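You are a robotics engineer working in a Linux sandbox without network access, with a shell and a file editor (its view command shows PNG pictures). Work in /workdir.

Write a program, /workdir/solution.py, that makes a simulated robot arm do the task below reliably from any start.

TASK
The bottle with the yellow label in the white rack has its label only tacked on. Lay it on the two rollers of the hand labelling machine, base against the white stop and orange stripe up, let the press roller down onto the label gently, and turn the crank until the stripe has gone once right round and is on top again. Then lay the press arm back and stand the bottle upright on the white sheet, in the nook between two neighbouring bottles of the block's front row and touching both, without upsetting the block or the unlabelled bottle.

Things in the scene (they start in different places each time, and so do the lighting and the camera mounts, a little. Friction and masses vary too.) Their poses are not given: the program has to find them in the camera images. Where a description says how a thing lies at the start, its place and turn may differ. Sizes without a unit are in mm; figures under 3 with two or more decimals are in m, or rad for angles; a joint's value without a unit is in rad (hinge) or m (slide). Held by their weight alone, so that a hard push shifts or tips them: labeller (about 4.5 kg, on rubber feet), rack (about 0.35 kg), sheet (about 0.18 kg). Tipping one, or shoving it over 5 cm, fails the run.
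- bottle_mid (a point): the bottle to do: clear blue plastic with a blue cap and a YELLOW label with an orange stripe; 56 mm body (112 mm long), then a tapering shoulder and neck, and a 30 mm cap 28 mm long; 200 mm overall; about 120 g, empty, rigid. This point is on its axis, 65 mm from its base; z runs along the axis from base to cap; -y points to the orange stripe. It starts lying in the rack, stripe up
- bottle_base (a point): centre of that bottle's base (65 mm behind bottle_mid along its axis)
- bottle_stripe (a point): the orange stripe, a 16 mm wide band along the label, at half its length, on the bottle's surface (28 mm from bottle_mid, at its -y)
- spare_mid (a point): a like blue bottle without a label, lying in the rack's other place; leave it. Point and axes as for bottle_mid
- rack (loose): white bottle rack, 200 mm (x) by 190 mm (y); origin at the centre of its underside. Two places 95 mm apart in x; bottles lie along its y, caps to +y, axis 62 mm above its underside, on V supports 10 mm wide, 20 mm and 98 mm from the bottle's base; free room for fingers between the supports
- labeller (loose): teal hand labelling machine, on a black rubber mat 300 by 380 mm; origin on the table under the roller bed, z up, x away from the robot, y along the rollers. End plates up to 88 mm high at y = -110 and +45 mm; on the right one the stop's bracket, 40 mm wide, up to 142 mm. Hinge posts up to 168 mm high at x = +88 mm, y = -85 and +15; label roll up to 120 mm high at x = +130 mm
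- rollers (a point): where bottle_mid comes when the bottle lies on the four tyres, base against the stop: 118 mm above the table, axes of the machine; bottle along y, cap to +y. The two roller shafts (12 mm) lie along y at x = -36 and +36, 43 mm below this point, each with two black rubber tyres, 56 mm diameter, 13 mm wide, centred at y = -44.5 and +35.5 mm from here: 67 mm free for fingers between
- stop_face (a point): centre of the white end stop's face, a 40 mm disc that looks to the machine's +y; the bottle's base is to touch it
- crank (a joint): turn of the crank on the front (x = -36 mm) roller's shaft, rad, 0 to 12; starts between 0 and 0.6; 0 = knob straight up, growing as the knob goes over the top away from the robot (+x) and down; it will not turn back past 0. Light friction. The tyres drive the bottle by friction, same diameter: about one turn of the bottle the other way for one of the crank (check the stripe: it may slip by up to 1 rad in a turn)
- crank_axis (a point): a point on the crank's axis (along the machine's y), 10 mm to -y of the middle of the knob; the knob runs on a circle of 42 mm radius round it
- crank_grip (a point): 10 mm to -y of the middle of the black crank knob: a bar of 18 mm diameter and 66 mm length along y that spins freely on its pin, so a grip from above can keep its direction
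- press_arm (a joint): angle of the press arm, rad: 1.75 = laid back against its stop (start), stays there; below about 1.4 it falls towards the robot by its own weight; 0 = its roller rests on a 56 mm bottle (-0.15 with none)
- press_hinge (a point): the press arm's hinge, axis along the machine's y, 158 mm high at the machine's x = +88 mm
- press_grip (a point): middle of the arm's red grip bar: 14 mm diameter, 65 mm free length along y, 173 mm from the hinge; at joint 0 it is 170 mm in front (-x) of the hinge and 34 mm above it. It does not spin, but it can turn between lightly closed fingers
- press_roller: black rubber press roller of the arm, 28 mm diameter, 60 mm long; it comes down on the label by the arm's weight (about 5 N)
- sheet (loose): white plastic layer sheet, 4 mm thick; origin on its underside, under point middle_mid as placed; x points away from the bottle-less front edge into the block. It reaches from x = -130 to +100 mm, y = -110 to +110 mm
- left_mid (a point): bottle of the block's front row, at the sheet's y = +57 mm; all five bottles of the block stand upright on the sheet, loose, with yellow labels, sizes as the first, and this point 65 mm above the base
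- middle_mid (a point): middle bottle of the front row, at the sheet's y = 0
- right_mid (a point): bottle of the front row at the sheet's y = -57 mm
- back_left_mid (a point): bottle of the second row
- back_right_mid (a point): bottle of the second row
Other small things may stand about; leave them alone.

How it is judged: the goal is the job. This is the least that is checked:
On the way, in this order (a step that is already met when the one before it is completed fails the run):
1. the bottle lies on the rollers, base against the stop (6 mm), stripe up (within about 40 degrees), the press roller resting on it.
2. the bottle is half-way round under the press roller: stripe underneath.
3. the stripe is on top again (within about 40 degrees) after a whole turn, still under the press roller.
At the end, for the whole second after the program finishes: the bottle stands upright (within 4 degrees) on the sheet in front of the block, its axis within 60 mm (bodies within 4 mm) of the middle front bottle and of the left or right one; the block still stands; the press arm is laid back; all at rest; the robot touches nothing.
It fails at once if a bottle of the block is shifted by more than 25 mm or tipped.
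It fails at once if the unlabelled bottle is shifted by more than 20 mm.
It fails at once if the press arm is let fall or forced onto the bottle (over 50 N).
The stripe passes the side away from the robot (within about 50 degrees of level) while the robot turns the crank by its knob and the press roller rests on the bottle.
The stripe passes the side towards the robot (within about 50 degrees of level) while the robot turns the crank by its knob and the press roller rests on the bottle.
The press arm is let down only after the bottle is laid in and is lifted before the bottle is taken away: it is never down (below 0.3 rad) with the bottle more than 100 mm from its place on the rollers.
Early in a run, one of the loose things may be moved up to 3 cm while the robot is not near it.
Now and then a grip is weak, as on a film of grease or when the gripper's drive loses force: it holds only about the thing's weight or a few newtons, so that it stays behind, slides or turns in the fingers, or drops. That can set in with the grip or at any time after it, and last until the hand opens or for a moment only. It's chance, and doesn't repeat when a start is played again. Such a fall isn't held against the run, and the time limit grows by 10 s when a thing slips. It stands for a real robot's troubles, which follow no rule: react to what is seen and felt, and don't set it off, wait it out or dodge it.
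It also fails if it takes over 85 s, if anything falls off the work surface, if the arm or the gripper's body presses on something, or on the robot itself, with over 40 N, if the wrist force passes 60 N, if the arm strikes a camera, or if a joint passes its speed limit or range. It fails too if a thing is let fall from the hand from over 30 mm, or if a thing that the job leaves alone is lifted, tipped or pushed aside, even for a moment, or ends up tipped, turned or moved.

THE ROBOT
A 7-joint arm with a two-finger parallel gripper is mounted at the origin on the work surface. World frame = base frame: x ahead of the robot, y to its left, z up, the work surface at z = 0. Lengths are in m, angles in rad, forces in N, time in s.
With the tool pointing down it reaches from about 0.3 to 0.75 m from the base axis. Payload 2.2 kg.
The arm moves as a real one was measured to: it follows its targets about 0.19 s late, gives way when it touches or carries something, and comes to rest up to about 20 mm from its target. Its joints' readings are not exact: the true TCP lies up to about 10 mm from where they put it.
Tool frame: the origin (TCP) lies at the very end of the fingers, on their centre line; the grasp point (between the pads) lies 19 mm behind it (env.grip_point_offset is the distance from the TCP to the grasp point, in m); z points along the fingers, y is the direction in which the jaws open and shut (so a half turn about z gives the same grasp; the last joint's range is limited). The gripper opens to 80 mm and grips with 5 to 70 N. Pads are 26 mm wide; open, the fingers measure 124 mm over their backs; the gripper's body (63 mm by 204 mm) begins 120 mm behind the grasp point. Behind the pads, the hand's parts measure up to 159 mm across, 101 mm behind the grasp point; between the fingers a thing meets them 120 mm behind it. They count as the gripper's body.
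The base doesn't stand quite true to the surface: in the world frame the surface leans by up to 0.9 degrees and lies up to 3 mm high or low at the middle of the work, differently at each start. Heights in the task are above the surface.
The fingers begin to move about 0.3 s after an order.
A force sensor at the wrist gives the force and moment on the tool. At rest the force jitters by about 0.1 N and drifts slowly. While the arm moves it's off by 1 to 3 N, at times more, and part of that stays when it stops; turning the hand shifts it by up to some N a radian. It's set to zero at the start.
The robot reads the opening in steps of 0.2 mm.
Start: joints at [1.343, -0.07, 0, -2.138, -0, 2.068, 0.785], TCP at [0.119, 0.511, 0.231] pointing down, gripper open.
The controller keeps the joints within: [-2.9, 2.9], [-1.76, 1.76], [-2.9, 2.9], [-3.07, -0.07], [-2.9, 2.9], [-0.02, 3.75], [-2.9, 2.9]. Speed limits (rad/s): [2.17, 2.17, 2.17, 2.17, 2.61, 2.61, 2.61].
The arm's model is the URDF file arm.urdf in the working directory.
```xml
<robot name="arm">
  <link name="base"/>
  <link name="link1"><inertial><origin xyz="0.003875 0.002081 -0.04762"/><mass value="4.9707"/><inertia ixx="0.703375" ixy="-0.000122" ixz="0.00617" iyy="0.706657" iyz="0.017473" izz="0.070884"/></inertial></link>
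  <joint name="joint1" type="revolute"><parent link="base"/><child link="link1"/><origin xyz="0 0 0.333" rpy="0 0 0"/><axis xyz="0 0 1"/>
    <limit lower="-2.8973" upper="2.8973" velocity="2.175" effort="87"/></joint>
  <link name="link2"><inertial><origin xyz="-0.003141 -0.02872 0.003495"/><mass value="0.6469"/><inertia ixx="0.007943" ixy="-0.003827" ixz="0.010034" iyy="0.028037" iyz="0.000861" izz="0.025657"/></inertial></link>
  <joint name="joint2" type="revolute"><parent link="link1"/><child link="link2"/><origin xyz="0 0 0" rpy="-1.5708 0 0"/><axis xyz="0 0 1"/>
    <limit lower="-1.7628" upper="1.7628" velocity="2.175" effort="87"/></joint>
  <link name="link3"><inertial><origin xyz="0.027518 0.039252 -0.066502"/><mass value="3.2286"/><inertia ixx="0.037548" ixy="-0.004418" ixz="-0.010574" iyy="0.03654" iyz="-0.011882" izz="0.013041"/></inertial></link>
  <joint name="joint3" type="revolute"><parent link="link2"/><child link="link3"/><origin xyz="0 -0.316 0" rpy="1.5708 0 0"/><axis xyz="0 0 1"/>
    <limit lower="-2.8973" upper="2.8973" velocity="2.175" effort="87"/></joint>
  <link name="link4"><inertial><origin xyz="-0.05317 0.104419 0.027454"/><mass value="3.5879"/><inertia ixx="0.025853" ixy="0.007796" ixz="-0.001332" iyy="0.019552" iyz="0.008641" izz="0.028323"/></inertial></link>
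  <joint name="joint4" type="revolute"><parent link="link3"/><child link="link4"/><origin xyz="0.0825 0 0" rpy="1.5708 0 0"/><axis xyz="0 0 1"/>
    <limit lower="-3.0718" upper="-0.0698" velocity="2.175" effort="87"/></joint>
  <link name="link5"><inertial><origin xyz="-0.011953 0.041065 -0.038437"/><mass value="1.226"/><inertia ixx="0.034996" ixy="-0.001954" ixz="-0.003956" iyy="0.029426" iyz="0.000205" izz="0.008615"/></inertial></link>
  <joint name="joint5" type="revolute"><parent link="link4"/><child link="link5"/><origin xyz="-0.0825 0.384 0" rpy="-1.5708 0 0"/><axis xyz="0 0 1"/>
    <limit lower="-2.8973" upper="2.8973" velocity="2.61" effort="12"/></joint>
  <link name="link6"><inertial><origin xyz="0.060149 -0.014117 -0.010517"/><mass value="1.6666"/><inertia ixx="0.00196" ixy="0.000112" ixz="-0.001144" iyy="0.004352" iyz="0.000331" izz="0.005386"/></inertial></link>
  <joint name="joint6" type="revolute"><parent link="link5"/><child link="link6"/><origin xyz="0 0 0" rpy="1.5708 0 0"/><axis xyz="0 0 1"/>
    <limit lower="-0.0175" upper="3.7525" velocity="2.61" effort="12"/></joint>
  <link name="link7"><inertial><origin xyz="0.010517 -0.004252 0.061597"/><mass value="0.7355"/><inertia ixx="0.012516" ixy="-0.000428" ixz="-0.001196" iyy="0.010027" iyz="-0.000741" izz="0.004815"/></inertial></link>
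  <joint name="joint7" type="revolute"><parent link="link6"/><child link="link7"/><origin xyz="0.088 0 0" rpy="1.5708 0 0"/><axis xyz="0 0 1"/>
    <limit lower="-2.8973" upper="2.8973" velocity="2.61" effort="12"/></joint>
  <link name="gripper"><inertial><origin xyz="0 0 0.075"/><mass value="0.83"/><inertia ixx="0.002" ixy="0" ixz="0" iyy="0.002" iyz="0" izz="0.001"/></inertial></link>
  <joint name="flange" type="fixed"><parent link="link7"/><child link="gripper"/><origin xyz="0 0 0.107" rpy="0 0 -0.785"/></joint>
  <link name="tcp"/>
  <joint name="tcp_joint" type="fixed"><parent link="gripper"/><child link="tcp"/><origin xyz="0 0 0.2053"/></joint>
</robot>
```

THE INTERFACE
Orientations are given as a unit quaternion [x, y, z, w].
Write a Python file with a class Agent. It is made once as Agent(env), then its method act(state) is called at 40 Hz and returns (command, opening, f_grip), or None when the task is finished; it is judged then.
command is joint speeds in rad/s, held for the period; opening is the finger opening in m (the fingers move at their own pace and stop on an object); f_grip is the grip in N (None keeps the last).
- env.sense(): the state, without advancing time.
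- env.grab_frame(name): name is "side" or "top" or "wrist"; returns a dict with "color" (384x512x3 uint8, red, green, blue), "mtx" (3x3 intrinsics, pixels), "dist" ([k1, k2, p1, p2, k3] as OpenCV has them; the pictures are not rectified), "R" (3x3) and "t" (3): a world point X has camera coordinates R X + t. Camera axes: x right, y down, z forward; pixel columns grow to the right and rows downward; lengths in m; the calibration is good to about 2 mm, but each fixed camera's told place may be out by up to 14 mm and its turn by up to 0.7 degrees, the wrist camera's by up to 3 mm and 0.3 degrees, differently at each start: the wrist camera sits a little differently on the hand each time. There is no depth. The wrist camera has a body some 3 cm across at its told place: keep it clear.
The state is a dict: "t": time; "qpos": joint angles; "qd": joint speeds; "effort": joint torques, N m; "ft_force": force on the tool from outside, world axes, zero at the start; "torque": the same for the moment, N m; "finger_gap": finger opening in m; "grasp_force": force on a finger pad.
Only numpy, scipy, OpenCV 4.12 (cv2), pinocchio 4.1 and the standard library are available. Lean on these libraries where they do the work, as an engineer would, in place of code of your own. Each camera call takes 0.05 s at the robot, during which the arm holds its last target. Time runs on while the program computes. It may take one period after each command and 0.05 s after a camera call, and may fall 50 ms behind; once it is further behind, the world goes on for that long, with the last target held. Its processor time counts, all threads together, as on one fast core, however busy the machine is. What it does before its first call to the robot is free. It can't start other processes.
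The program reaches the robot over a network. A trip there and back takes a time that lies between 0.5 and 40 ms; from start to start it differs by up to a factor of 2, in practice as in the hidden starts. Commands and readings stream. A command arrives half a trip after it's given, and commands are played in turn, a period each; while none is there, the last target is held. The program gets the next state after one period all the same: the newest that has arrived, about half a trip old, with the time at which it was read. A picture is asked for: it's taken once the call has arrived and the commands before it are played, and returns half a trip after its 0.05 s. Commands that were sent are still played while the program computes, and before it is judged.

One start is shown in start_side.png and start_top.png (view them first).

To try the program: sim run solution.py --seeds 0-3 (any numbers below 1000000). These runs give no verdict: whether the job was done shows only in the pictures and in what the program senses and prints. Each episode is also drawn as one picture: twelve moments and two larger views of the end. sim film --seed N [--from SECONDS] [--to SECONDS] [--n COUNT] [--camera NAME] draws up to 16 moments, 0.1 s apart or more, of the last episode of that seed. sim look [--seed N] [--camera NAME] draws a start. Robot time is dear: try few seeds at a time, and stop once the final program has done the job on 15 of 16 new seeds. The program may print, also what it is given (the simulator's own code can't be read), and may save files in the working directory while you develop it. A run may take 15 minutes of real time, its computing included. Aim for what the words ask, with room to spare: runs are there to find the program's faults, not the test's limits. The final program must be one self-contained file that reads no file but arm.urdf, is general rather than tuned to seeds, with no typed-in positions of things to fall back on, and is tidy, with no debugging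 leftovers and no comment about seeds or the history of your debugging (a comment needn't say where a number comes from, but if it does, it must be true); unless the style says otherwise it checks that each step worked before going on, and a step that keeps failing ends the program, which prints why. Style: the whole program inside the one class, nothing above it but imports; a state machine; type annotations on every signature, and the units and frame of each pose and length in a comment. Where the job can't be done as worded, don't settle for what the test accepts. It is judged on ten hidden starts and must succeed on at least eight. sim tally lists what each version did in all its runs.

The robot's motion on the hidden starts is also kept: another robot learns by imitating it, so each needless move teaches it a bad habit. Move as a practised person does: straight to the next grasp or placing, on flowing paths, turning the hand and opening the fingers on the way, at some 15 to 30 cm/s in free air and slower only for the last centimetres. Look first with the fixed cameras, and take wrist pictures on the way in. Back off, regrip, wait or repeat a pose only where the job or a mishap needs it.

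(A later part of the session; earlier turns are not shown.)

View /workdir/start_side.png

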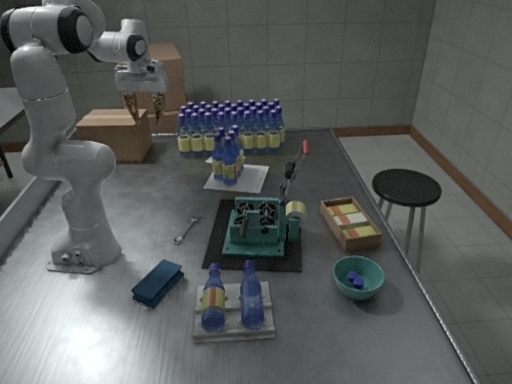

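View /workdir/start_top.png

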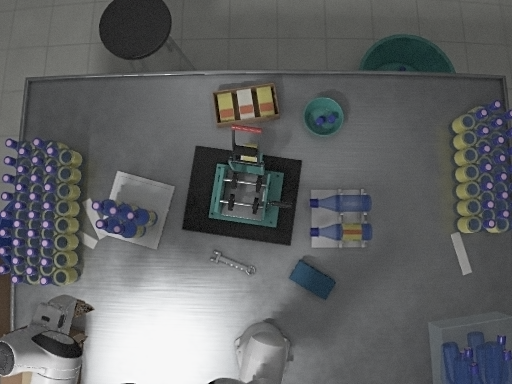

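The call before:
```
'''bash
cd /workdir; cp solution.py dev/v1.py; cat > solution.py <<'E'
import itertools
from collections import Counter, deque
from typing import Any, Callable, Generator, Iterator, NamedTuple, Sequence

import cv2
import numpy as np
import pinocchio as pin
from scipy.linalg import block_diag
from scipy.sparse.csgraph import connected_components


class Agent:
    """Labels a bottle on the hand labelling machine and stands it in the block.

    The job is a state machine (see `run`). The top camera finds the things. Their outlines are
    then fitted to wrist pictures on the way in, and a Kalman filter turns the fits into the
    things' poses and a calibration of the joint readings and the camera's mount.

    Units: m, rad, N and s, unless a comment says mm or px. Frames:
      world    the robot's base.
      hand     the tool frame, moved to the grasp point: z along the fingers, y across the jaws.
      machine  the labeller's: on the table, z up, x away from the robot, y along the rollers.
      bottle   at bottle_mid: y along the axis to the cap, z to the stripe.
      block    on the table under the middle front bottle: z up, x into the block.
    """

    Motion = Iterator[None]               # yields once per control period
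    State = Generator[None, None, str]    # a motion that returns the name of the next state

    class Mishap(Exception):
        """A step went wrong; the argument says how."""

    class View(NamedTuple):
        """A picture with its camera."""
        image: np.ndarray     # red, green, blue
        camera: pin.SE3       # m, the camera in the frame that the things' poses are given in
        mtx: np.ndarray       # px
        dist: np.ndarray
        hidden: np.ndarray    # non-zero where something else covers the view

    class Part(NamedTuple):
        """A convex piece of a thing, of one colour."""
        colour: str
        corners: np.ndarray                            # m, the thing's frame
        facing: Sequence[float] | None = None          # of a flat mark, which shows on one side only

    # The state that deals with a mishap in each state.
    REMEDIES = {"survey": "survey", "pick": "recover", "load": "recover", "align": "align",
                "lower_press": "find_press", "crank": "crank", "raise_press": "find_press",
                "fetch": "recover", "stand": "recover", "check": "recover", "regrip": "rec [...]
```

        return [0, 1] if self.side() > 0 else [1, 2]

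    def nook(self) -> np.ndarray:
        """Where a bottle touches both neighbours: m, block frame."""
        left, right = self.caps[self.neighbours()]
        across = (left - right) / 2
        half = np.linalg.norm(across)
        return right + across + np.array([-across[1], across[0]]) / half * np.sqrt(4 * self.RADIUS ** 2 - half ** 2)

    def upright(self, place: np.ndarray, height: float = 0.0, tilt: float = 0.0) -> pin.SE3:
        """The bottle (world) with its base at the place (m, block frame), `height` (m) above the sheet
        and tilted into the block (rad). It is turned for a hand that comes from the front, a little
        from the robot's side: any more, and a finger would meet a neighbour's cap."""
        return (self.poses["block"] * self.shift(*place, self.SHEET_TOP + height) * self.turn("y", tilt)
                * self.turn("z", -np.pi / 2 - 0.5 * self.side()) * self.turn("x", np.pi / 2) * self.shift(y=-self.BASE_Y))

    def at_bar(self, angle: float) -> pin.SE3:
        """The hand (world) on the bar; deep, for the bar rolls outwards as it turns between the pads."""
        point = self.HINGE + self.turn("y", angle).rotation @ self.BAR_FROM_HINGE    # m, machine frame
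        return self.poses["machine"] * self.slant(point, self.ROLL) * self.shift(z=0.005)

    def at_knob(self, angle: float) -> pin.SE3:
        """The hand (world) on the knob."""
        point = self.CRANK_AXIS + self.CRANK_RADIUS * np.array([np.sin(angle), 0.0, np.cos(angle)])    # m, machine frame
        return self.poses["machine"] * self.slant(point, 0.0, self.CRANK_LEAN)

    def hand(self) -> pin.SE3:
        """The hand now: m, world."""
        return self.forward(self.state["qpos"] + self.joint_error) * self.flange_to_hand

    def forward(self, joints: np.ndarray) -> pin.SE3:
        """The flange: m, world."""
        pin.forwardKinematics(self.model, self.data, joints)
        return pin.updateFramePlacement(self.model, self.data, self.flange).copy()

    def jacobian(self, joints: np.ndarray) -> np.ndarray:
        """Of the flange, world axes."""
        return pin.computeFrameJacobian(self.model, self.data, joints, self.flange, pin.LOCAL_WORLD_ALIGNED)

    # ------------------------------------------------------------------ motion

    def start(self) -> None:
        """Takes over the arm where it rests."""
        joints, told = self.state["qpos"].copy(), self.env.grab_frame("wrist")
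        self.goal = self.hand()                # m, world: where the hand is being led
        self.hand_to_camera = self.goal.inverse() * pin.SE3(told["R"], told["t"]).inverse()    # m, as told
        self.target = joints.copy()            # rad, the arm controller's own target
        self.solutions = deque([joints] * len(self.SMOOTHING), maxlen=len(self.SMOOTHING))    # rad
        self.references = deque([(self.state["t"], joints)] * 16, maxlen=16)    # s, rad: smoothed
        self.push = np.zeros(7)                # N m, against friction
        self.trim = np.zeros(7)                # N m, integral of the tracking error
        self.weight = 0.0                      # N, carried
        self.lag = 0.0                         # m, of the flange behind its reference

    def solve(self, hand: pin.SE3, reading: np.ndarray) -> np.ndarray:
        """Joint readings (rad), from nearby ones, that put the hand at the pose (world)."""
        joints, goal = reading + self.joint_error, hand * self.flange_to_hand.inverse()
        low, high = self.model.lowerPositionLimit + 0.1, self.model.upperPositionLimit - 0.1
        high[3] = -0.6                                   # rad: the elbow stays bent
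        posture = np.diag([0, 0, 1.0, 0, 0.15, 0, 0])    # cost of twisting upper arm and forearm
        for _ in range(2):
            jacobian = self.jacobian(joints)
            system = np.block([[posture + 0.2 * np.eye(7), jacobian.T], [jacobian, -2e-5 * np.eye(6)]])
            step = np.linalg.solve(system, np.r_[-posture @ joints, self.step_between(self.forward(joints), goal)])[:7]
            joints = np.clip(joints + step / max(1.0, np.abs(step).max() / 0.2), low, high)
        return joints - self.joint_error

    def servo(self) -> np.ndarray:
        """Joint speeds (rad/s) that lead the soft arm along the smoothed goal. The controller's
        target is set off by the torques that damping, inertia, friction and weight call for."""
        self.solutions.append(self.solve(self.goal, self.solutions[-1]))
        reference = self.SMOOTHING @ np.array(self.solutions)
        last, before = self.references[-1][1], self.references[-2][1]
        speed = (reference - last) / self.PERIOD
        acceleration = (reference - 2 * last + before) / self.PERIOD ** 2
        self.references.append((self.state["t"], reference))

        times, past = map(np.array, zip(*self.references))
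        due = np.array([np.interp(self.state["t"] - self.DELAY, times, joint) for joint in past.T])
        jacobian = self.jacobian(reference)
        error = due - self.state["qpos"]
        self.lag = np.linalg.norm(jacobian[:3] @ error)
        if self.yielding:
            error = np.zeros(7)
        stiffness = self.JOINT_STIFFNESS + jacobian.T @ self.FLANGE_STIFFNESS @ jacobian
        damping = self.JOINT_DAMPING + jacobian.T @ self.FLANGE_DAMPING @ jacobian
        paused = np.diff(times).max() > 2 * self.PERIOD    # for a picture, while the arm coasted on
        gain = 2.5 / (1 + (np.abs(speed).max() / (0.1 if paused else 0.6)) ** 2)
        self.trim = np.clip(self.trim + gain * self.PERIOD * stiffness @ error, -2 * self.FRICTION, 2 * self.FRICTION)
        self.push += 0.5 * (0.85 * self.FRICTION * np.tanh((speed + 2.0 * error) / 0.015) - self.push)
        self.weight += 0.1 * (self.EXTRA_WEIGHT + self.held * self.BOTTLE_WEIGHT - self.weight)
        torque = (damping @ speed + pin.crba(self.model, self.data, reference) @ acceleration
                  + self.push + self.trim + jacobian[2] * self.weight)

        target = np.clip(reference + np.linalg.solve(stiffness, torque),
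                         self.model.lowerPositionLimit + 0.02, self.model.upperPositionLimit - 0.02)
        limit = 0.8 * self.model.velocityLimit
        command = np.clip((target - self.target) / self.PERIOD, -limit, limit)
        self.target = self.target + command * self.PERIOD
        return command

    def tick(self) -> Motion:
        """Lets one period pass, and notices a lost grip or a collision."""
        yield
        if self.grasped_gap is not None and self.state["finger_gap"] < self.grasped_gap - 0.005:
            raise self.Mishap("it slipped from the fingers")
        jolt = np.linalg.norm(self.force() - self.forces[0])    # N
        if self.state["t"] > self.guard_from and (self.lag > 0.035 or jolt > 20.0):
            raise self.Mishap("the hand ran into something")

    def force(self) -> np.ndarray:
        """The wrist force of the last tenth of a second: N, world, with the sensor's offset."""
        return np.mean(list(self.forces)[-4:], axis=0)

    def wait(self, seconds: float) -> Motion:
        for _ in range(round(seconds / self.PERIOD)):
            yield from self.tick()

    def follow(self, path: Callable[[float], pin.SE3], speed: float, look: Sequence[str] = (),
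               at: Sequence[float] = ()) -> Motion:
        """Leads the hand along path(0..1) (world) at the speed (m/s), looking for the named things
        with the wrist camera at the given shares of the way."""
        due, share, looked = list(at), 0.0, -np.inf
        while True:
            if due and share >= due[0]:
                due = [later for later in due if later > share]
                if self.state["t"] > looked + 0.2:
                    self.look(look)
                    looked = self.state["t"]
            if share >= 1.0:
                return
            step = self.step_between(path(share), path(share + 0.001))
            seconds = max(np.linalg.norm(step[:3]) / speed, np.linalg.norm(step[3:]) / self.TURN_RATE, 2e-4)
            share = min(1.0, share + 0.001 * self.PERIOD / seconds)
            self.goal = path(share)
            yield from self.tick()

    def move(self, route: Callable[[], list[pin.SE3]], speed: float, carry: bool = False, **options: Any) -> Motion:
        """Follows the Bezier curve from the present goal over the route's poses (world). The route
        is read afresh each period, so it follows the pictures. With `carry` it is the held bottle's."""
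        def path(share: float) -> pin.SE3:
            grip = self.gripped() if carry else pin.SE3.Identity()
            poses = [start * grip, *route()]
            while len(poses) > 1:
                poses = [self.nudged(a, share * self.step_between(a, b)) for a, b in itertools.pairwise(poses)]
            return poses[0] * grip.inverse()

        start = self.goal
        yield from self.follow(path, speed, **options)

    def back_out(self, distance: float) -> Motion:
        """Withdraws the hand along its fingers (m)."""
        end = self.goal * self.shift(z=-distance)
        yield from self.move(lambda: [end], self.BRISK)

    def touch_down(self, path: Callable[[float], pin.SE3], force: float) -> Generator[None, None, bool]:
        """Creeps along the path (world) until the upward force has grown by `force` (N); says if it did."""
        free = np.mean(self.forces, axis=0)[2]
        for _ in itertools.chain(self.follow(path, self.CREEP), self.wait(0.4)):
            if self.force()[2] > free + force:
                self.goal = self.hand()
                return True
            yield
        return False

    def close(self, width: float, force: float, meanwhile: Callable[[], None] | None = None) -> Motion:
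        """Grips a thing of this width (m). The order is timed to take effect as the hand arrives."""
        yield from self.wait(0.25)
        self.opening, self.grip = 0.0, force
        yield from self.wait(0.3)
        if meanwhile is not None:
            meanwhile()
        gaps: deque[float] = deque(maxlen=3)
        for _ in range(round(1.3 / self.PERIOD)):
            yield from self.tick()
            gaps.append(self.state["finger_gap"])
            if gaps[-1] < width + 0.002 and len(gaps) == 3 and gaps[0] - gaps[-1] < 0.0005:
                break
        if not width - 0.007 < gaps[-1] < width + 0.003:    # the pads give by a few mm
            self.opening = min(0.08, width + 0.03)
            yield from self.wait(0.5)
            raise self.Mishap(f"the fingers closed to {gaps[-1] * 1000:.0f} mm on a thing of {width * 1000:.0f}")
        self.grasped_gap = gaps[-1]

    def release(self, opening: float, after: float = 0.3) -> Motion:
        """Lets go (opening in m). The order is timed (s) to take effect as the hand comes to rest."""
        yield from self.wait(after)
        self.grasped_gap, self.opening = None, min(opening, 0.08)
        free = self.state["finger_gap"] + 0.006
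        for _ in range(round(1.0 / self.PERIOD)):
            yield from self.tick()
            if self.state["finger_gap"] > free:
                self.yielding = False
                return
        raise self.Mishap("the fingers do not open")

    # ------------------------------------------------------------------ where things are

    def assume(self, name: str, pose: pin.SE3, spread: Sequence[float], support: str | None = None) -> None:
        """Restarts a thing's estimate at the pose, with these standard deviations (m, rad).
        A thing that rests on a support shares the support's error."""
        rows, mapping = self.ROWS[name], np.eye(len(self.covariance))
        mapping[rows] = 0.0
        if support is not None:
            mapping[rows, self.ROWS[support]] = self.lever(pose.translation - self.poses[support].translation)
        self.covariance = mapping @ self.covariance @ mapping.T
        self.covariance[rows, rows] += np.diag(np.square(spread))
        self.poses[name] = pose

    def look(self, names: Sequence[str]) -> None:
        """Takes a wrist picture and updates the named things, even if they have moved."""
        self.view = self.picture("wrist")
        for name in names:
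            in_hand = name == "bottle" and self.held
            if self.sight(name) or (self.sight_slipped() if in_hand else self.sight(name, moved=True)):
                self.seen[name] += 1
        if self.held and self.grip_pivot is not None and abs(self.pivot() - self.grip_pivot) > 0.11:
            if self.near_origin() or self.state["finger_gap"] < 0.04:
                raise self.Mishap("the bottle has turned in the fingers")

    def wrist_view(self, view: View, in_hand: bool = False) -> View:
        """A wrist picture with its camera's calibrated pose, in the world or the hand frame."""
        if in_hand:
            return view._replace(camera=self.hand_to_camera * self.mount_error)
        reading = self.state["qpos"]
        correction = self.forward(reading + self.joint_error) * self.forward(reading).inverse()
        return view._replace(camera=correction * view.camera * self.mount_error)

    def sight(self, name: str, moved: bool = False) -> bool:
        """Kalman update, from the last wrist picture, of a thing's pose and with it of the joint and
        mount errors. Says whether the thing was found near its estimate, or further off if `moved`."""
        in_hand = name == "bottle" and self.held
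        view, pose, parts = self.wrist_view(self.view, in_hand), self.poses[name], self.shapes[name]
        if name != "bottle":
            view = self.covered(view, self.shapes["bottle"], self.in_world("bottle"))
        if name != "block" and not in_hand:
            view = self.covered(view, self.shapes["press"], self.press_pose(self.press_angle))
        if self.visible(view, self.project(view, pose, self.outline(parts, pose, view, 4.0)[0])).sum() < 40:
            return False

        # How each error shows in the pose at which the thing appears.
        covariance, rows = self.covariance.copy(), self.ROWS[name]
        covariance[rows, rows] += moved * np.diag(np.square(self.MOVED))
        effect = np.zeros((6, len(covariance)))
        effect[:, rows] = np.eye(6)
        effect[:, self.ROWS["mount"]] = (-self.lever(pose.translation - view.camera.translation)
                                         @ block_diag(view.camera.rotation, view.camera.rotation))
        if not in_hand:
            joints = self.state["qpos"] + self.joint_error
            effect[:, self.ROWS["joints"]] = (-self.lever(pose.translation - self.forward(joints).translation)
                                              @ self.jacobian(joints))
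        prior = effect @ covariance @ effect.T + np.diag(np.repeat([0.0004, 0.0015], 3) ** 2)

        guess, spread = pose, np.sqrt(prior[0, 0] + prior[1, 1])
        if spread > 0.006 and not in_hand:
            guess = self.search(parts, [pose], view, min(0.055, 2.2 * spread))
        step, posterior, share, count = self.fit(parts, pose, guess, prior, view)
        if share < 0.45 or count < 30 or step @ np.linalg.solve(prior, step) > 40:
            return False

        gain = covariance @ effect.T @ np.linalg.inv(prior)
        correction = gain @ step
        self.covariance = covariance - gain @ (prior - posterior) @ gain.T
        if in_hand:    # the pads let it creep
            self.covariance[rows, rows] += np.diag(np.square([0.001, 0.0003, 0.001, 0.002, 0.008, 0.002]))
        self.joint_error = self.joint_error + correction[self.ROWS["joints"]]
        self.mount_error = self.mount_error * pin.exp6(correction[self.ROWS["mount"]])
        self.poses = {thing: self.nudged(old, correction[self.ROWS[thing]]) for thing, old in self.poses.items()}
        return True

    def sight_slipped(self) -> bool:
        """Looks for the held bottle at every angle to which it can have swung between the pads."""
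        pose, covariance = self.poses["bottle"], self.covariance
        guesses = [self.turn("y", angle) * pose for angle in np.radians(np.arange(-100, 101, 4))]
        guess = self.search(self.shapes["bottle"], guesses, self.wrist_view(self.view, True), 0.02)
        self.assume("bottle", guess, [0.008, 0.002, 0.008, 0.015, 0.06, 0.015])
        if self.sight("bottle"):
            return True
        self.poses["bottle"], self.covariance = pose, covariance
        return False

    def press_pose(self, angle: float) -> pin.SE3:
        """The press arm's frame (world): at the hinge, with the machine's axes when the angle is 0."""
        return self.poses["machine"] * self.shift(*self.HINGE) * self.turn("y", angle)

    def press_is_at(self, angle: float, unless_hidden: bool = False) -> bool:
        """Whether the last wrist picture shows the red bar where this angle (rad) puts it."""
        view = self.wrist_view(self.view)
        points = self.BAR_FROM_HINGE + np.outer(np.linspace(-0.036, 0.036, 25), [0, 1, 0])    # m, press arm frame
        pixels = self.project(view, self.press_pose(angle), points)
        pixels = pixels[self.visible(view, pixels)]
        if len(pixels) < 4:
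            return unless_hidden
        return bool(np.median(self.redness(self.sample(view, pixels))) > 0.13)

    def find_knob(self) -> float:
        """The crank's angle (rad) within its doubt, from the knob and its arm against the teal."""
        view, rated = self.wrist_view(self.view), []
        for angle in np.arange(-self.crank_doubt, self.crank_doubt, 0.05) + self.crank_angle - 0.5 * (self.crank_doubt > 1):
            pose = self.poses["machine"] * self.shift(*self.CRANK_AXIS) * self.turn("y", angle)
            points, normals, mixes = self.outline(self.shapes["crank"], pose, view, 3.0)
            pixels = self.project(view, pose, points)
            drop = self.sample(view, pixels - 2.5 * normals) - self.sample(view, pixels + 2.5 * normals)
            contrast = np.clip(np.sum(drop * mixes, axis=1), -15, 25) * self.visible(view, pixels)
            if angle >= 0:
                rated.append((contrast.mean(), angle))
        return max(rated)[1]

    def stripe_angle(self, view: View) -> float | None:
        """The lying bottle's stripe, rad from the top towards the bottle's x, if enough of it shows."""
        pose = self.level(self.poses["bottle"])
        view = self.covered(view, self.shapes["press"], self.press_pose(self.press_angle), 0)
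        angles, ys = np.meshgrid(np.radians(np.arange(-120, 121, 4)), np.linspace(-0.028, 0.028, 20))
        normals = np.stack([np.sin(angles), np.zeros_like(angles), np.cos(angles)], axis=-1).reshape(-1, 3)
        points = self.RADIUS * normals + np.outer(ys, [0, 1, 0])    # m, bottle frame
        to_eye = pose.actInv(view.camera.translation) - points
        facing = np.sum(normals * to_eye, axis=1) > 0.12 * np.linalg.norm(to_eye, axis=1)
        pixels = self.project(view, pose, points)
        colours = self.sample(view, pixels)
        label = facing & self.visible(view, pixels) & (colours[:, :2].max(axis=1) > 1.2 * colours[:, 2] + 4)
        votes = np.where(self.redness(colours) > 0.08, 1.0, -1.0) * label
        votes = votes.reshape(ys.shape).sum(axis=0) / np.maximum(label.reshape(ys.shape).sum(axis=0), 3)
        scores = np.convolve(votes, np.ones(8), "same")    # the stripe is 8 steps wide
        if scores.max() < 2.5:
            return None
        return float(angles[0, scores > scores.max() - 0.5].mean() - np.radians(2))

    def find_cap(self, view: View, place: np.ndarray, radius: float) -> np.ndarray | None:
        """Where (m, block frame) a bottle stands on the sheet within `radius` (m) of the place."""
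        top, block = self.shapes["bottle"][-1:], self.poses["block"]
        if not self.visible(view, self.project(view, block, np.array([[*place, self.CAP_TOP]])))[0]:
            return None
        guess = self.search(top, [self.upright(place)], view, radius)
        prior = np.diag(np.square([0.005, 0.005, 1e-4, 1e-4, 1e-4, 1e-4]))
        step, _, share, count = self.fit(top, guess, guess, prior, view, (4, 3, 2))
        return block.actInv(self.nudged(guess, step).translation)[:2] if share > 0.7 and count >= 10 else None

    def find_machine(self, view: View) -> pin.SE3 | None:
        """The machine (world): the teal patch that best fits its outline, facing the robot."""
        guesses = [self.shift(x, y) * self.turn("z", np.arctan2(y, x) + yaw)
                   for x, y, _ in self.unproject(view, self.patches(self.colour(view.image, "teal") > 18, 300), 0.02)
                   for yaw in np.radians(np.arange(-30, 31, 5))]
        return self.best_fit(self.shapes["machine"], guesses, view, 0.06)

    def find_block(self, view: View) -> pin.SE3 | None:
        """The block (world): pink cap tops in its pattern, apart from any crowd of caps."""
        light = self.colour(view.image, "light")
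        spots = cv2.GaussianBlur(light, (0, 0), 1.5) - cv2.GaussianBlur(light, (0, 0), 3.5) > 10
        blue = cv2.GaussianBlur(self.colour(view.image, "blue"), (0, 0), 3.0) > 18
        caps = self.unproject(view, self.patches(spots & blue, 6), self.CAP_TOP)[:, :2]
        groups = connected_components(np.linalg.norm(caps[:, None] - caps, axis=2) < 0.07)[1]
        caps = caps[np.bincount(groups)[groups] <= 8]
        bearings = [np.arctan2(y, x) for x, y in self.BLOCK[[0, 2, 3, 4]]]    # rad, from the middle bottle
        guesses = [self.shift(*middle) * self.turn("z", np.arctan2(*(other - middle)[::-1]) - bearing)
                   for middle, other in itertools.permutations(caps, 2) for bearing in bearings
                   if abs(np.linalg.norm(other - middle) - 0.057) < 0.008]
        return self.best_fit(self.shapes["block"], guesses, view, 0.006)

    def find_bottle(self, view: View, heights: Sequence[float], tilt: float = 0.0) -> pin.SE3 | None:
        """The labelled bottle (world), lying with its axis at about one of these heights (m) and
        level to about `tilt` (rad): a yellow patch with a long run of blue and a short one opposite."""
        size = self.RADIUS * view.mtx[0, 0] / view.camera.translation[2]    # px, its radius on the table
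        labels = self.patches((self.colour(view.image, "yellow") > 22) & (view.hidden == 0), 1.5 * size ** 2)
        yaws = np.radians(np.arange(0, 360, 3))
        runs = np.r_[-0.055, -0.045, np.linspace(0.045, 0.125, 8)]          # m, along the axis
        rays = np.stack([np.outer(-np.sin(yaws), runs), np.outer(np.cos(yaws), runs), np.outer(0 * yaws, runs)], axis=-1)
        guesses = []
        for height in heights:
            for centre in self.unproject(view, labels, height):
                pixels = self.project(view, self.shift(*centre), rays.reshape(-1, 3))
                blue = np.clip(self.colour(self.sample(view, pixels), "blue"), 0, 30)
                blue = np.where(self.visible(view, pixels), blue, 12).reshape(len(yaws), -1).mean(axis=1)
                blue = np.convolve(np.r_[blue[-2:], blue, blue[:2]], np.ones(5) / 5, "valid")
                if blue.max() > 17:
                    guesses += [self.shift(*centre) * self.turn("z", yaws[blue.argmax()] + turn) for turn in (-0.07, 0, 0.07)]
        return self.best_fit(self.shapes["bottle"], guesses, view, 0.025, tilt)

    def best_fit(self, parts: list[Part], guesses: list[pin.SE3], view: View, radius: float,
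                 tilt: float = 0.0) -> pin.SE3 | None:
        """A thing's pose (world), from guesses that may be `radius` (m) out. It keeps the guess's
        height and stays level, unless it may be tilted by about `tilt` (rad)."""
        guesses = [guess for guess in guesses
                   if guess.translation[0] > 0.1 and 0.25 < np.linalg.norm(guess.translation[:2]) < 0.8]
        if not guesses:
            return None
        pose = self.search(parts, guesses, view, radius)
        prior = np.diag(np.square([0.01, 0.01, 0.007 + 0.05 * tilt, 0.005 + tilt, 0.005 + tilt, 0.1]))
        step, _, share, _ = self.fit(parts, pose, pose, prior, view, (9, 6, 4, 3) if tilt > 0.1 else (4, 3, 2))
        return self.nudged(pose, step if tilt else step * [1, 1, 0, 0, 0, 1]) if share > 0.45 else None

    # ------------------------------------------------------------------ pictures

    def build_shapes(self) -> dict[str, list[Part]]:
        """Each thing's parts, written in mm and returned in m, in the thing's own frame.
        Sizes that the task leaves out were measured in wrist pictures."""
        def box(xs: Sequence[float], ys: Sequence[float], zs: Sequence[float]) -> np.ndarray:
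            return np.array(list(itertools.product(xs, ys, zs))) / 1000

        def rod(x: float, z: float, *rings: tuple[float, float]) -> np.ndarray:
            """Circles (y, radius) round an axis along y."""
            angles = np.linspace(0, 2 * np.pi, 24, endpoint=False)
            return np.vstack([np.c_[x + radius * np.cos(angles), np.full(24, y), z + radius * np.sin(angles)]
                              for y, radius in rings]) / 1000

        part = self.Part
        return {
            "machine": [
                part("dark", box((-150.5, 150), (-215.7, 165.7), (0, 3))),            # mat
                part("teal", box((-96, 94.5), (-157.2, 78), (3, 15.7))),              # base plate
                part("teal", box((-74.3, 74.3), (-114, -106), (16, 88))),             # end plates
                part("teal", box((-74.3, 74.3), (41, 49), (16, 88))),
                part("teal", box((-20, 20), (-114, -106), (88, 142))),                # the stop's bracket
                part("light", rod(0, 118, (-105, 20), (-100, 20))),                   # stop
                *[part("dark", rod(x, 75, (y - 6.5, 28), (y + 6.5, 28)))              # tyres
                  for x in (-36, 36) for y in (-79.5, 0.5)]],
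            "press": [
                part("dark", rod(-88, 2, (-30, 14), (30, 14))),                       # roller
                part("red", rod(-170, 34, (-40, 7), (40, 7)))],                       # bar
            "crank": [    # from CRANK_AXIS, with the machine's axes when the angle is 0
                part("not teal", rod(0, 42, (-23, 9), (43, 9)))],                     # knob
            "bottle": [
                part("blue", rod(0, 0, (-65, 25.8), (-60, 27.8), (-30.3, 27.8))),     # foot
                part("yellow", rod(0, 0, (-30.3, 27.8), (30.6, 27.8))),               # label
                part("blue", rod(0, 0, (30.6, 27.8), (48, 27.8), (86, 15.9))),        # shoulder
                part("blue", rod(0, 0, (86, 15.9), (104, 12.5))),                     # neck
                part("blue", rod(0, 0, (108, 15.5), (135, 15))),                      # cap
                part("red", box((-7.5, 7.5), (-30.3, 30.6), (28.1,)), (0, 0, 1)),     # stripe
                part("light", rod(0, 0, (135, 9.1)), (0, 1, 0))],                     # pink top
            "block": [part("light", rod(x, y, (204, 9.1))[:, [0, 2, 1]]) for x, y in self.caps * 1000],
            "finger": [    # from the finger's inner face, with the hand's axes
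                part("red", np.vstack([box((-13, 13), (0, 2), (14,)), box((-14, 14), (0, 44), (-85,))]))]}

    def picture(self, camera: str) -> View:
        """A picture with its camera's pose (world). In the wrist's, the fingers are marked hidden."""
        frame = self.env.grab_frame(camera)
        pose = pin.SE3(frame["R"], frame["t"]).inverse()
        view = self.View(frame["color"], pose, frame["mtx"], frame["dist"], np.zeros(frame["color"].shape[:2], np.uint8))
        if camera == "top":
            return view._replace(camera=self.top_error * pose)
        hand = pose * self.hand_to_camera.inverse()
        for angle in (0.0, np.pi):
            finger = hand * self.turn("z", angle) * self.shift(y=self.state["finger_gap"] / 2)
            view = self.covered(view, self.shapes["finger"], finger)
        return view

    def covered(self, view: View, parts: list[Part], pose: pin.SE3, margin: int = 3) -> View:
        """The view with whatever lies behind these parts, or within `margin` px of them, marked hidden."""
        hidden = view.hidden.copy()
        for part in parts:
            hull = cv2.convexHull(np.rint(self.project(view, pose, part.corners)).astype(np.int32))
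            cv2.fillConvexPoly(hidden, hull, 1)
            cv2.polylines(hidden, [hull], True, 1, 2 * margin + 1)
        return view._replace(hidden=hidden)

    def colour(self, pixels: np.ndarray, name: str) -> np.ndarray:
        return pixels.astype(np.float32) @ np.float32(self.COLOURS[name])

    @staticmethod
    def redness(colours: np.ndarray) -> np.ndarray:
        """Of red against green, whatever the brightness: about 0 for yellow and grey."""
        return (colours[:, 0] - colours[:, 1]) / (colours[:, 0] + colours[:, 1] + 10)

    @staticmethod
    def sample(view: View, pixels: np.ndarray) -> np.ndarray:
        """The picture's colours at these pixels."""
        colours = cv2.remap(view.image, pixels.reshape(-1, 1, 2).astype(np.float32), None, cv2.INTER_LINEAR,
                            borderMode=cv2.BORDER_REPLICATE)
        return colours.reshape(*pixels.shape[:-1], 3).astype(np.float32)

    @staticmethod
    def project(view: View, pose: pin.SE3, points: np.ndarray) -> np.ndarray:
        """Pixels of points (m) given in the frame of a thing at this pose. The lenses have k1 only."""
        local = view.camera.inverse() * pose
        points = points @ local.rotation.T + local.translation
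        rays = points[:, :2] / np.maximum(points[:, 2:], 0.02)
        bend = 1 + view.dist[0] * np.minimum(np.sum(rays ** 2, axis=1, keepdims=True), 1.0)
        return rays * bend * view.mtx[0, 0] + view.mtx[:2, 2]

    @staticmethod
    def unproject(view: View, pixels: np.ndarray, height: float) -> np.ndarray:
        """The points (m) at this height that the pixels show."""
        if len(pixels) == 0:
            return np.zeros((0, 3))
        rays = cv2.undistortPoints(pixels.reshape(-1, 1, 2), view.mtx, view.dist)[:, 0]
        rays = np.c_[rays, np.ones(len(rays))] @ view.camera.rotation.T
        return view.camera.translation + rays * (height - view.camera.translation[2]) / rays[:, 2:]

    @staticmethod
    def visible(view: View, pixels: np.ndarray) -> np.ndarray:
        rows, columns = view.hidden.shape
        inside = np.all((pixels > 2) & (pixels < (columns - 3, rows - 3)), axis=1)
        inside[inside] = view.hidden[tuple(np.rint(pixels[inside, ::-1]).astype(int).T)] == 0
        return inside

    @staticmethod
    def patches(mask: np.ndarray, least: float) -> np.ndarray:
        """Centres (px) of the mask's patches of `least` px or more."""
        _, _, stats, centres = cv2.connectedComponentsWithStats(mask.astype(np.uint8))
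        return centres[1:][stats[1:, cv2.CC_STAT_AREA] >= least]

    def outline(self, parts: list[Part], pose: pin.SE3, view: View,
                spacing: float) -> tuple[np.ndarray, np.ndarray, np.ndarray]:
        """Samples every `spacing` px along the parts' silhouettes, where no nearer part and none of the
        same colour adjoins: the points (m, the thing's frame), the outward normals, the colour mixes."""
        eye = pose.actInv(view.camera.translation)
        parts = [part for part in parts if part.facing is None or part.facing @ (eye - part.corners[0]) > 0]
        parts.sort(key=lambda part: (part.facing is not None, -np.linalg.norm(part.corners - eye, axis=1).min()))
        painted = np.zeros(view.hidden.shape, np.uint8)    # 1 + the number of the nearest part
        samples = [np.zeros((0, 8))]
        for number, part in enumerate(parts, 1):
            pixels = self.project(view, pose, part.corners)
            starts = cv2.convexHull(pixels.astype(np.float32), returnPoints=False)[:, 0]
            ends = np.roll(starts, -1)
            cv2.fillConvexPoly(painted, np.rint(pixels[starts]).astype(np.int32), number)
            sides = pixels[ends] - pixels[starts]
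            lengths = np.linalg.norm(sides, axis=1) + 1e-9
            reached = np.cumsum(lengths)
            along = np.linspace(0, reached[-1], int(np.clip(reached[-1] / spacing, 10, 800 / spacing)), endpoint=False)
            side = np.searchsorted(reached, along)
            left = ((reached[side] - along) / lengths[side])[:, None]
            points = part.corners[starts[side]] * left + part.corners[ends[side]] * (1 - left)
            normals = sides[side, ::-1] * [1, -1] / lengths[side, None]
            samples.append(np.c_[points, normals, self.project(view, pose, points) + 2 * normals, np.full(len(side), number)])
        points, normals, outside, numbers = np.split(np.vstack(samples), [3, 5, 7], axis=1)
        numbers = numbers[:, 0].astype(int)
        outside = np.clip(np.rint(outside[:, ::-1]).astype(int), 0, np.array(painted.shape) - 1)
        beside = painted[tuple(outside.T)]
        mixes = np.float32([(0, 0, 0)] + [self.COLOURS[part.colour] for part in parts])
        clear = (beside <= numbers) & np.any(mixes[beside] != mixes[numbers], axis=1)
        return points[clear], normals[clear], mixes[numbers[clear]]

    def search(self, parts: list[Part], guesses: list[pin.SE3], view: View, radius: float) -> pin.SE3:
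        """Slides each guess's outline over the picture by up to `radius` (m); returns the best match."""
        centre = np.vstack([part.corners for part in parts]).mean(axis=0)    # m, the thing's frame
        reach = radius * view.mtx[0, 0] / np.linalg.norm(guesses[0].act(centre) - view.camera.translation)    # px
        scale = int(np.clip(np.ceil(reach / 14), 1, 4))
        span = int(np.ceil(reach / scale))
        small = cv2.resize(view.image, None, fx=1 / scale, fy=1 / scale, interpolation=cv2.INTER_AREA)
        small = cv2.copyMakeBorder(small, *[2 * span + 3] * 4, cv2.BORDER_REPLICATE)
        palette = np.float32([self.COLOURS[colour] for colour in dict.fromkeys(part.colour for part in parts)])
        planes = np.moveaxis(small.astype(np.float32) @ palette.T, 2, 0).copy()
        windows = np.lib.stride_tricks.sliding_window_view(planes, (2 * span + 1,) * 2, axis=(1, 2))
        size = np.array(view.hidden.shape[::-1]) / scale

        best_score, best = -np.inf, guesses[0]
        for guess in guesses:
            points, normals, mixes = self.outline(parts, guess, view, 6.0)
            pixels = (self.project(view, guess, points) + 0.5) / scale - 0.5
            near = np.all((pixels > -span) & (pixels < size + span - 1), axis=1)
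            plane = np.abs(mixes[near, None] - palette).sum(axis=2).argmin(axis=1)
            inner, outer = (np.rint(pixels + side * normals).astype(int)[near] + span + 3 for side in (-1.2, 1.2))
            contrast = windows[plane, inner[:, 1], inner[:, 0]] - windows[plane, outer[:, 1], outer[:, 0]]
            score = np.clip(contrast, -20, 45).sum(axis=0) / np.sqrt(len(points) + 1)
            if score.max() > best_score:
                slide = (np.array(np.unravel_index(score.argmax(), score.shape))[::-1] - span) * scale    # px
                origin = guess.act(centre)
                moved = self.unproject(view, self.project(view, guess, centre[None]) + slide, origin[2])[0]
                best_score, best = score.max(), self.shift(*moved - origin) * guess
        return best

    def edges(self, parts: list[Part], pose: pin.SE3, view: View,
              reach: int) -> tuple[np.ndarray, np.ndarray, np.ndarray, int]:
        """The outline's points (m, the thing's frame) that have a colour edge within `reach` px,
        their normals, the edges' pixels, and the number of points in view."""
        points, normals, mixes = self.outline(parts, pose, view, 4.0)
        pixels = self.project(view, pose, points)
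        shown = self.visible(view, pixels)
        points, normals, mixes, pixels = points[shown], normals[shown], mixes[shown], pixels[shown]
        if not shown.any():
            return points, normals, pixels, 0
        offsets = np.arange(-reach - 3, reach + 4)
        profiles = np.einsum("ijk,ik->ij", self.sample(view, pixels[:, None] + offsets[:, None] * normals[:, None]), mixes)
        drops = profiles[:, 1:-3] - profiles[:, 3:-1] + 0.5 * (profiles[:, :-4] - profiles[:, 4:])
        peak = drops[:, 1:-1].argmax(axis=1) + 1
        before, top, after = (drops[np.arange(len(peak)), peak + side] for side in (-1, 0, 1))
        offset = offsets[peak + 2] + 0.5 * (before - after) / np.minimum(before - 2 * top + after, -1e-3)
        clear = top >= np.maximum(np.maximum(before, after), 12.0)
        return points[clear], normals[clear], (pixels + offset[:, None] * normals)[clear], len(points)

    def fit(self, parts: list[Part], pose: pin.SE3, guess: pin.SE3, prior: np.ndarray, view: View,
            reaches: Sequence[int] = (9, 5, 3)) -> tuple[np.ndarray, np.ndarray, float, int]:
        """Fits the outline to the picture's edges, from the guess. Returns the step from `pose`
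        (m, rad), its covariance, and the share and number of the outline's points that fit."""
        def misses(step: np.ndarray) -> np.ndarray:
            return np.sum((self.project(view, self.nudged(pose, step), points) - found) * normals, axis=1)    # px

        step = self.step_between(pose, guess)
        for reach in reaches:
            points, normals, found, shown = self.edges(parts, self.nudged(pose, step), view, reach)
            if len(points) < 8:
                return step, prior, 0.0, 0
            miss = misses(step)
            slope = np.column_stack([(misses(step + 1e-5 * axis) - miss) / 1e-5 for axis in np.eye(6)])
            wanted = slope @ step - miss
            for tolerance in np.geomspace(reach, reach / 3, 6):    # px: reweighted least squares
                weights = 0.5 / (1 + ((slope @ step - wanted) / tolerance) ** 2) ** 2
                posterior = np.linalg.inv(slope.T * weights @ slope + np.linalg.inv(prior))
                step = posterior @ (slope.T * weights) @ wanted
        count = int(np.sum(np.abs(misses(step)) < 1.2))
        return step, posterior, count / shown, count
E
sed -i 's/for c,V in a.shapes\[name\]:/for c,V,_ in a.shapes[name]:/; s/a.find_bottle(v,.062)/a.find_bottle(v,[.062])/; s/a.report=lambda \*x: sh.append(round(x\[6\],2))/_f=a.fit;a.fit=lambda *x:(r:=_f(*x),sh.append(round(r[2],2)))[0]/' dev/t_survey.py
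sed -i "s/for c,V in f\['parts'\]:/for c,V,*_ in f['parts']:/" dev/an.py; sed -i "s/parts=parts,cam/parts=[tuple(p) for p in parts],cam/" dev/wrap.py
OMP_NUM_THREADS=1 python3 dev/t_survey.py 0 24 | cut -c1-112
cat > dev/replay.py <<'E'
from an import *
import time
def agent(r,i):
    v=r['V'][i];b=Agent(Env());b.state=v['state'];b.hand_to_camera=pin.SE3(r['h2c']);b.joint_error=v['je'];b.mount_error=pin.SE3(v['me']);b.covariance=v['cov'].copy();b.held=v['held']
    b.poses={k:pin.SE3(p) for k,p in v['poses'].items()};T=np.linalg.inv(v['T']);b.press_angle=v.get('press',0 if 16<v['t']<29 else 1.75)
    b.env.grab_frame=lambda n:dict(color=v['img'],R=T[:3,:3].copy(),t=T[:3,3].copy(),mtx=v['mtx'],dist=v['dist']);b.view=b.picture(v['cam']);b.out=[]
    f=b.fit;b.fit=lambda *x:(o:=f(*x),b.out.append((round(o[2],2),o[3],(o[0]*[1e3,1e3,1e3,57,57,57]).round(1))))[0]
    return b
E
cd dev; python3 - <<'E'
from replay import *
r=R(0)
for f in r['FIT'][3:]:
    b=agent(r,f['v']);t=time.time();ok=b.sight(f['name']);print(f['v'],f['name'],ok,b.out,'%.0fms'%((time.time()-t)*1e3))
for i in list(range(9,27)):
    b=agent(r,i);w=b.wrist_view(b.view) if r['V'][i]['cam']=='wrist' else b.view
    x,_,z=b.poses['machine'].actInv(b.hand().translation)-b.CRANK_AXIS;s=b.stripe_angle(w);b.crank_angle=3.7;b.crank_doubt=np.pi
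    print(i,'stripe',s and round(s,2),'hand',round(np.arctan2(x,z),2),'knob',round(b.wrap(b.find_knob()),2),b.press_is_at(0),b.press_is_at(1.75))
E
```

```text
 0  | 0.515  0.011   -9 ( 40ms) | 0.473  0.431  148 ( 49ms) | 0.460 -0.445   10 ( 14ms) [0.9, 1.0, 0.79] [-0.129
 1  | 0.488  0.109    3 ( 37ms) | 0.457  0.480  165 ( 42ms) | 0.542 -0.310   -9 ( 14ms) [0.89, 1.0, 0.77] [-0.02
 2  | 0.556  0.038   -7 ( 36ms) | 0.483  0.424  150 ( 20ms) | 0.459 -0.444  -28 ( 13ms) [0.89, 0.9, 0.81] [-0.14
 3  | 0.557  0.008    1 ( 50ms) | 0.526  0.364  158 ( 43ms) | 0.509 -0.378   -4 ( 12ms) [0.91, 1.0, 0.79] [-0.04
 4  | 0.535  0.082   -8 ( 35ms) | 0.389  0.461  144 ( 26ms) | 0.375 -0.279  -16 ( 14ms) [0.91, 1.0, 0.84] [-0.22
 5  | 0.522  0.047   -4 ( 36ms) | 0.536  0.393  158 ( 42ms) | 0.464 -0.335  -23 ( 12ms) [0.9, 1.0, 0.79] [-0.03 
 6  | 0.485  0.087   -2 ( 35ms) | 0.427  0.431  163 ( 29ms) | 0.484 -0.300   13 ( 13ms) [0.89, 1.0, 0.85] [-0.08
 7  | 0.555  0.094   -4 ( 50ms) | 0.416  0.465  157 ( 43ms) | 0.507 -0.438  -16 ( 14ms) [0.91, 1.0, 0.71] [-0.18
 8  | 0.496  0.046   -5 ( 34ms) | 0.491  0.442  144 ( 37ms) | 0.588 -0.396  -12 ( 13ms) [0.91, 1.0, 0.8] [-0.069
 9  | 0.563  0.041    4 ( 34ms) | 0.525  0.415  148 ( 41ms) | 0.607 -0.351    2 ( 12ms) [0.89, 1.0, 0.79] [-0.04
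10  | 0.532  0.018   -6 ( 35ms) | 0.490  0.388  144 ( 41ms) | 0.519 -0.403   21 ( 12ms) [0.88, 1.0, 0.84] [-0.11
11  | 0.509  0.026   -8 ( 34ms) | 0.497  0.367  161 ( 24ms) | 0.406 -0.385    8 ( 12ms) [0.89, 1.0, 0.79] [-0.07
12  | 0.518  0.078   -6 ( 35ms) | 0.512  0.412  147 ( 42ms) | 0.564 -0.332    8 ( 13ms) [0.9, 1.0, 0.82] [-0.066
13  | 0.563  0.072   -4 ( 34ms) | 0.498  0.432  161 ( 19ms) | 0.441 -0.293   -3 ( 12ms) [0.9, 1.0, 0.87] [-0.106
14  | 0.550 -0.051    7 ( 36ms) | 0.447  0.298  166 ( 38ms) | 0.501 -0.449   10 ( 12ms) [0.93, 1.0, 0.81] [-0.08
15  | 0.531  0.075   -8 ( 48ms) | 0.509  0.429  154 ( 37ms) | 0.575 -0.321   -0 ( 13ms) [0.91, 1.0, 0.8] [-0.086
16  | 0.546  0.052   -3 ( 36ms) | 0.492  0.422  150 ( 42ms) | 0.538 -0.455    0 ( 12ms) [0.9, 1.0, 0.81] [-0.097
17  | 0.511  0.021   -2 ( 48ms) | 0.474  0.418  140 ( 37ms) | 0.548 -0.369    3 ( 12ms) [0.87, 1.0, 0.77] [-0.08
18  | 0.508  0.104   -7 ( 48ms) | 0.396  0.454  156 ( 29ms) | 0.533 -0.335   -6 ( 14ms) [0.92, 1.0, 0.79] [-0.17
19  | 0.538  0.081   -7 ( 49ms) | 0.423  0.442  158 ( 37ms) | 0.480 -0.319   -3 ( 12ms) [0.89, 1.0, 0.82] [-0.17
20  | 0.471 -0.003    1 ( 35ms) | 0.447  0.378  149 ( 37ms) | 0.425 -0.506   13 ( 12ms) [0.89, 1.0, 0.74] [-0.04
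21  | 0.551  0.051   -7 ( 47ms) | 0.558  0.389  165 ( 42ms) | 0.593 -0.351  -14 ( 12ms) [0.95, 1.0, 0.86] [-0.04
22  | 0.500  0.026    2 ( 50ms) | 0.493  0.402  150 ( 43ms) | 0.434 -0.366    7 ( 12ms) [0.93, 1.0, 0.82] [-0.02
23  | 0.497  0.106   -7 ( 48ms) | 0.461  0.466  156 ( 38ms) | 0.476 -0.279   -3 ( 15ms) [0.89, 1.0, 0.86] [-0.09
1 bottle True [(0.66, 97, array([ -0.2, -14.5,   2.9,  -0.5,   0.7,   1.9]))] 8ms
2 bottle True [(0.82, 174, array([-1.7,  1.9, -1.2, -0.1,  0. ,  0.2]))] 6ms
3 bottle True [(0.8, 194, array([-0.2,  1.3,  0.3,  0. ,  0.1,  0.2]))] 5ms
4 bottle True [(0.84, 228, array([ 0.3,  0.5,  0.1, -0.2,  0.2,  0.2]))] 6ms
5 bottle True [(0.84, 234, array([ 0.3,  0.1, -0.9,  0.4, -0.2, -0.2]))] 6ms
5 machine True [(0.94, 99, array([  2.6, -24. ,   3.9,  -0.2,   0.1,   0.2]))] 9ms
6 bottle True [(0.83, 235, array([ 0.1, -0. , -0.2,  0.1,  0.1, -0. ]))] 6ms
6 machine True [(0.81, 172, array([-0.2,  0.7,  0.2,  0.1, -0. ,  0. ]))] 7ms
7 bottle True [(0.85, 238, array([ 0.2,  0. , -0.3,  0. ,  0.1,  0. ]))] 6ms
7 machine True [(0.81, 197, array([ 0.2, -0. ,  0.6,  0.1, -0. , -0. ]))] 7ms
8 bottle True [(0.88, 246, array([ 0.1, -0. , -0.3,  0.1,  0. ,  0. ]))] 6ms
8 machine True [(0.76, 168, array([ 0.3, -0.4,  0.5,  0.1,  0. , -0. ]))] 7ms
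9 bottle True [(0.82, 260, array([ 0.5,  0.6, -0.5,  0.6,  2.3,  0. ]))] 6ms
9 machine True [(0.72, 219, array([ 0.4, -0.2, -0.5,  0. , -0.2, -0.1]))] 8ms
10 bottle True [(0.82, 197, array([-0.5,  0.2, -0.3, -0. ,  0. , -0. ]))] 5ms
10 machine True [(0.73, 212, array([-0.3,  0.2, -0.1,  0.1, -0. , -0. ]))] 7ms
11 bottle True [(0.94, 153, array([-1.3, -0.2,  0.2, -0.1,  0. , -0. ]))] 5ms
11 machine True [(0.83, 241, array([-1.1, -0.4,  0.3,  0. ,  0. ,  0. ]))] 8ms
12 machine True [(0.76, 216, array([-0.2,  0. , -0.2,  0.1, -0. , -0. ]))] 8ms
13 machine True [(0.65, 214, array([-0.3, -0.2, -0.7, -0. ,  0. , -0. ]))] 8ms
14 bottle True [(0.53, 52, array([-0.3, -0.2, -0. , -0. ,  0. , -0. ]))] 5ms
15 bottle True [(0.62, 68, array([-0.3, -0.5, -0.1,  0. ,  0. , -0. ]))] 5ms
16 bottle True [(0.52, 49, array([-0.2, -0.4, -0.4,  0. ,  0. , -0. ]))] 5ms
17 bottle False [(0.4, 31, array([-0.2, -0.3, -0.2, -0. ,  0. , -0. ]))] 5ms
18 bottle False [(0.4, 37, array([-0.6,  0.3, -0.6, -0. ,  0.1, -0. ]))] 5ms
19 bottle True [(0.52, 57, array([-0.7,  0.2, -0.3, -0. ,  0.1, -0. ]))] 5ms
20 bottle True [(0.54, 58, array([-0.5, -0. ,  0. , -0. ,  0. ,  0. ]))] 5ms
21 bottle True [(0.63, 69, array([-0.4, -0.1, -0. ,  0. ,  0. ,  0. ]))] 5ms
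22 bottle True [(0.55, 61, array([-0.4, -0. , -0.3,  0. ,  0. , -0. ]))] 5ms
25 machine True [(0.68, 224, array([-0. ,  0.1, -0.4, -0. ,  0. , -0.1]))] 8ms
26 machine True [(0.74, 235, array([-0. ,  0. , -0.3,  0. , -0. ,  0. ]))] 8ms
27 machine True [(0.79, 243, array([-0.4, -0.4,  0.3,  0.1,  0. ,  0. ]))] 9ms
27 bottle True [(0.65, 88, array([ -0.3,   0.9,   0.4,  -0. , -15.8,  -0.1]))] 5ms
28 machine True [(0.78, 236, array([-0.5, -0.4,  0.1,  0. ,  0. , -0. ]))] 8ms
28 bottle True [(0.65, 124, array([ -0.6,   1.3,   2.1,  -0.4, -14.3,  -0.3]))] 6ms
29 machine True [(0.63, 139, array([-0.5, -0.2,  0.5,  0. , -0. , -0. ]))] 7ms
29 bottle True [(0.62, 126, array([ 0.2,  1.3,  1.5, -0.4,  0.3, -0.2]))] 6ms
30 bottle True [(0.58, 101, array([ 0.3,  0.8,  0.6, -0.5,  0.1, -0.1]))] 6ms
31 bottle True [(0.62, 49, array([-0.5,  0.2,  0.6, -0.1, -1.6, -0.1]))] 5ms
32 bottle True [(0.65, 50, array([ 0.3,  0.1,  1.4, -0.1, -1.1, -0. ]))] 5ms
33 bottle True [(0.68, 54, array([-1.5, -0.2,  3.1, -0.1, -1.4,  0.1]))] 5ms
33 block False [] 1ms
34 bottle True [(0.63, 50, array([ 0.2,  0.2,  0.7, -0.1, -1.3, -0. ]))] 5ms
34 block False [] 1ms
35 bottle True [(0.74, 60, array([-2.1, -0. ,  2.9, -0.2, -2. , -0. ]))] 5ms
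35 block True [(0.73, 46, array([-8.6, -2.2,  0.3,  0. , -0. ,  0.8]))] 5ms
36 bottle True [(0.61, 46, array([-0.6, -0. ,  1.7, -0.2, -1.5, -0. ]))] 5ms
36 block True [(0.94, 68, array([ 0.3, -0.8,  0.9,  0. , -0. ,  0.1]))] 4ms
37 bottle True [(0.56, 44, array([-0.5, -0.5,  1.6, -0. , -1.4,  0.1]))] 5ms
37 block True [(1.0, 90, array([ 0.4, -0.5,  0.6,  0. , -0. ,  0.1]))] 4ms
38 bottle True [(0.54, 42, array([-0.9, -0.2,  1.6, -0.1, -1.6, -0. ]))] 5ms
38 block True [(1.0, 97, array([ 0.2, -0.3,  0.2,  0. , -0. ,  0. ]))] 4ms
40 bottle True [(0.52, 70, array([ 2.6, -3.6,  0.2, -0.2, -0.1, -0.3]))] 5ms
40 block True [(1.0, 79, array([ 0.1, -0.1, -0. ,  0. , -0. ,  0. ]))] 4ms
9 stripe 0.07 hand 0.48 knob 3.06 False False
10 stripe 0.03 hand 0.18 knob 0.21 False False
11 stripe 0.0 hand 0.36 knob -2.77 False True
12 stripe None hand -0.31 knob -1.27 True False
13 stripe None hand -0.03 knob 2.96 True False
14 stripe None hand 0.24 knob 0.21 False False
15 stripe -0.59 hand 0.78 knob -0.87 False False
16 stripe None hand 1.13 knob -0.62 False False
17 stripe None hand 1.46 knob -0.92 False False
18 stripe None hand -1.16 knob -1.72 False False
19 stripe 1.01 hand -0.78 knob -0.82 False False
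20 stripe 0.77 hand -0.49 knob -0.52 False False
21 stripe 0.49 hand -0.2 knob -0.52 False False
22 stripe None hand 0.03 knob -0.27 False False
23 stripe None hand 0.53 knob -1.07 False False
24 stripe None hand 0.53 knob 2.36 False False
25 stripe None hand 0.17 knob 2.76 True False
26 stripe None hand -0.14 knob -1.97 True False
```

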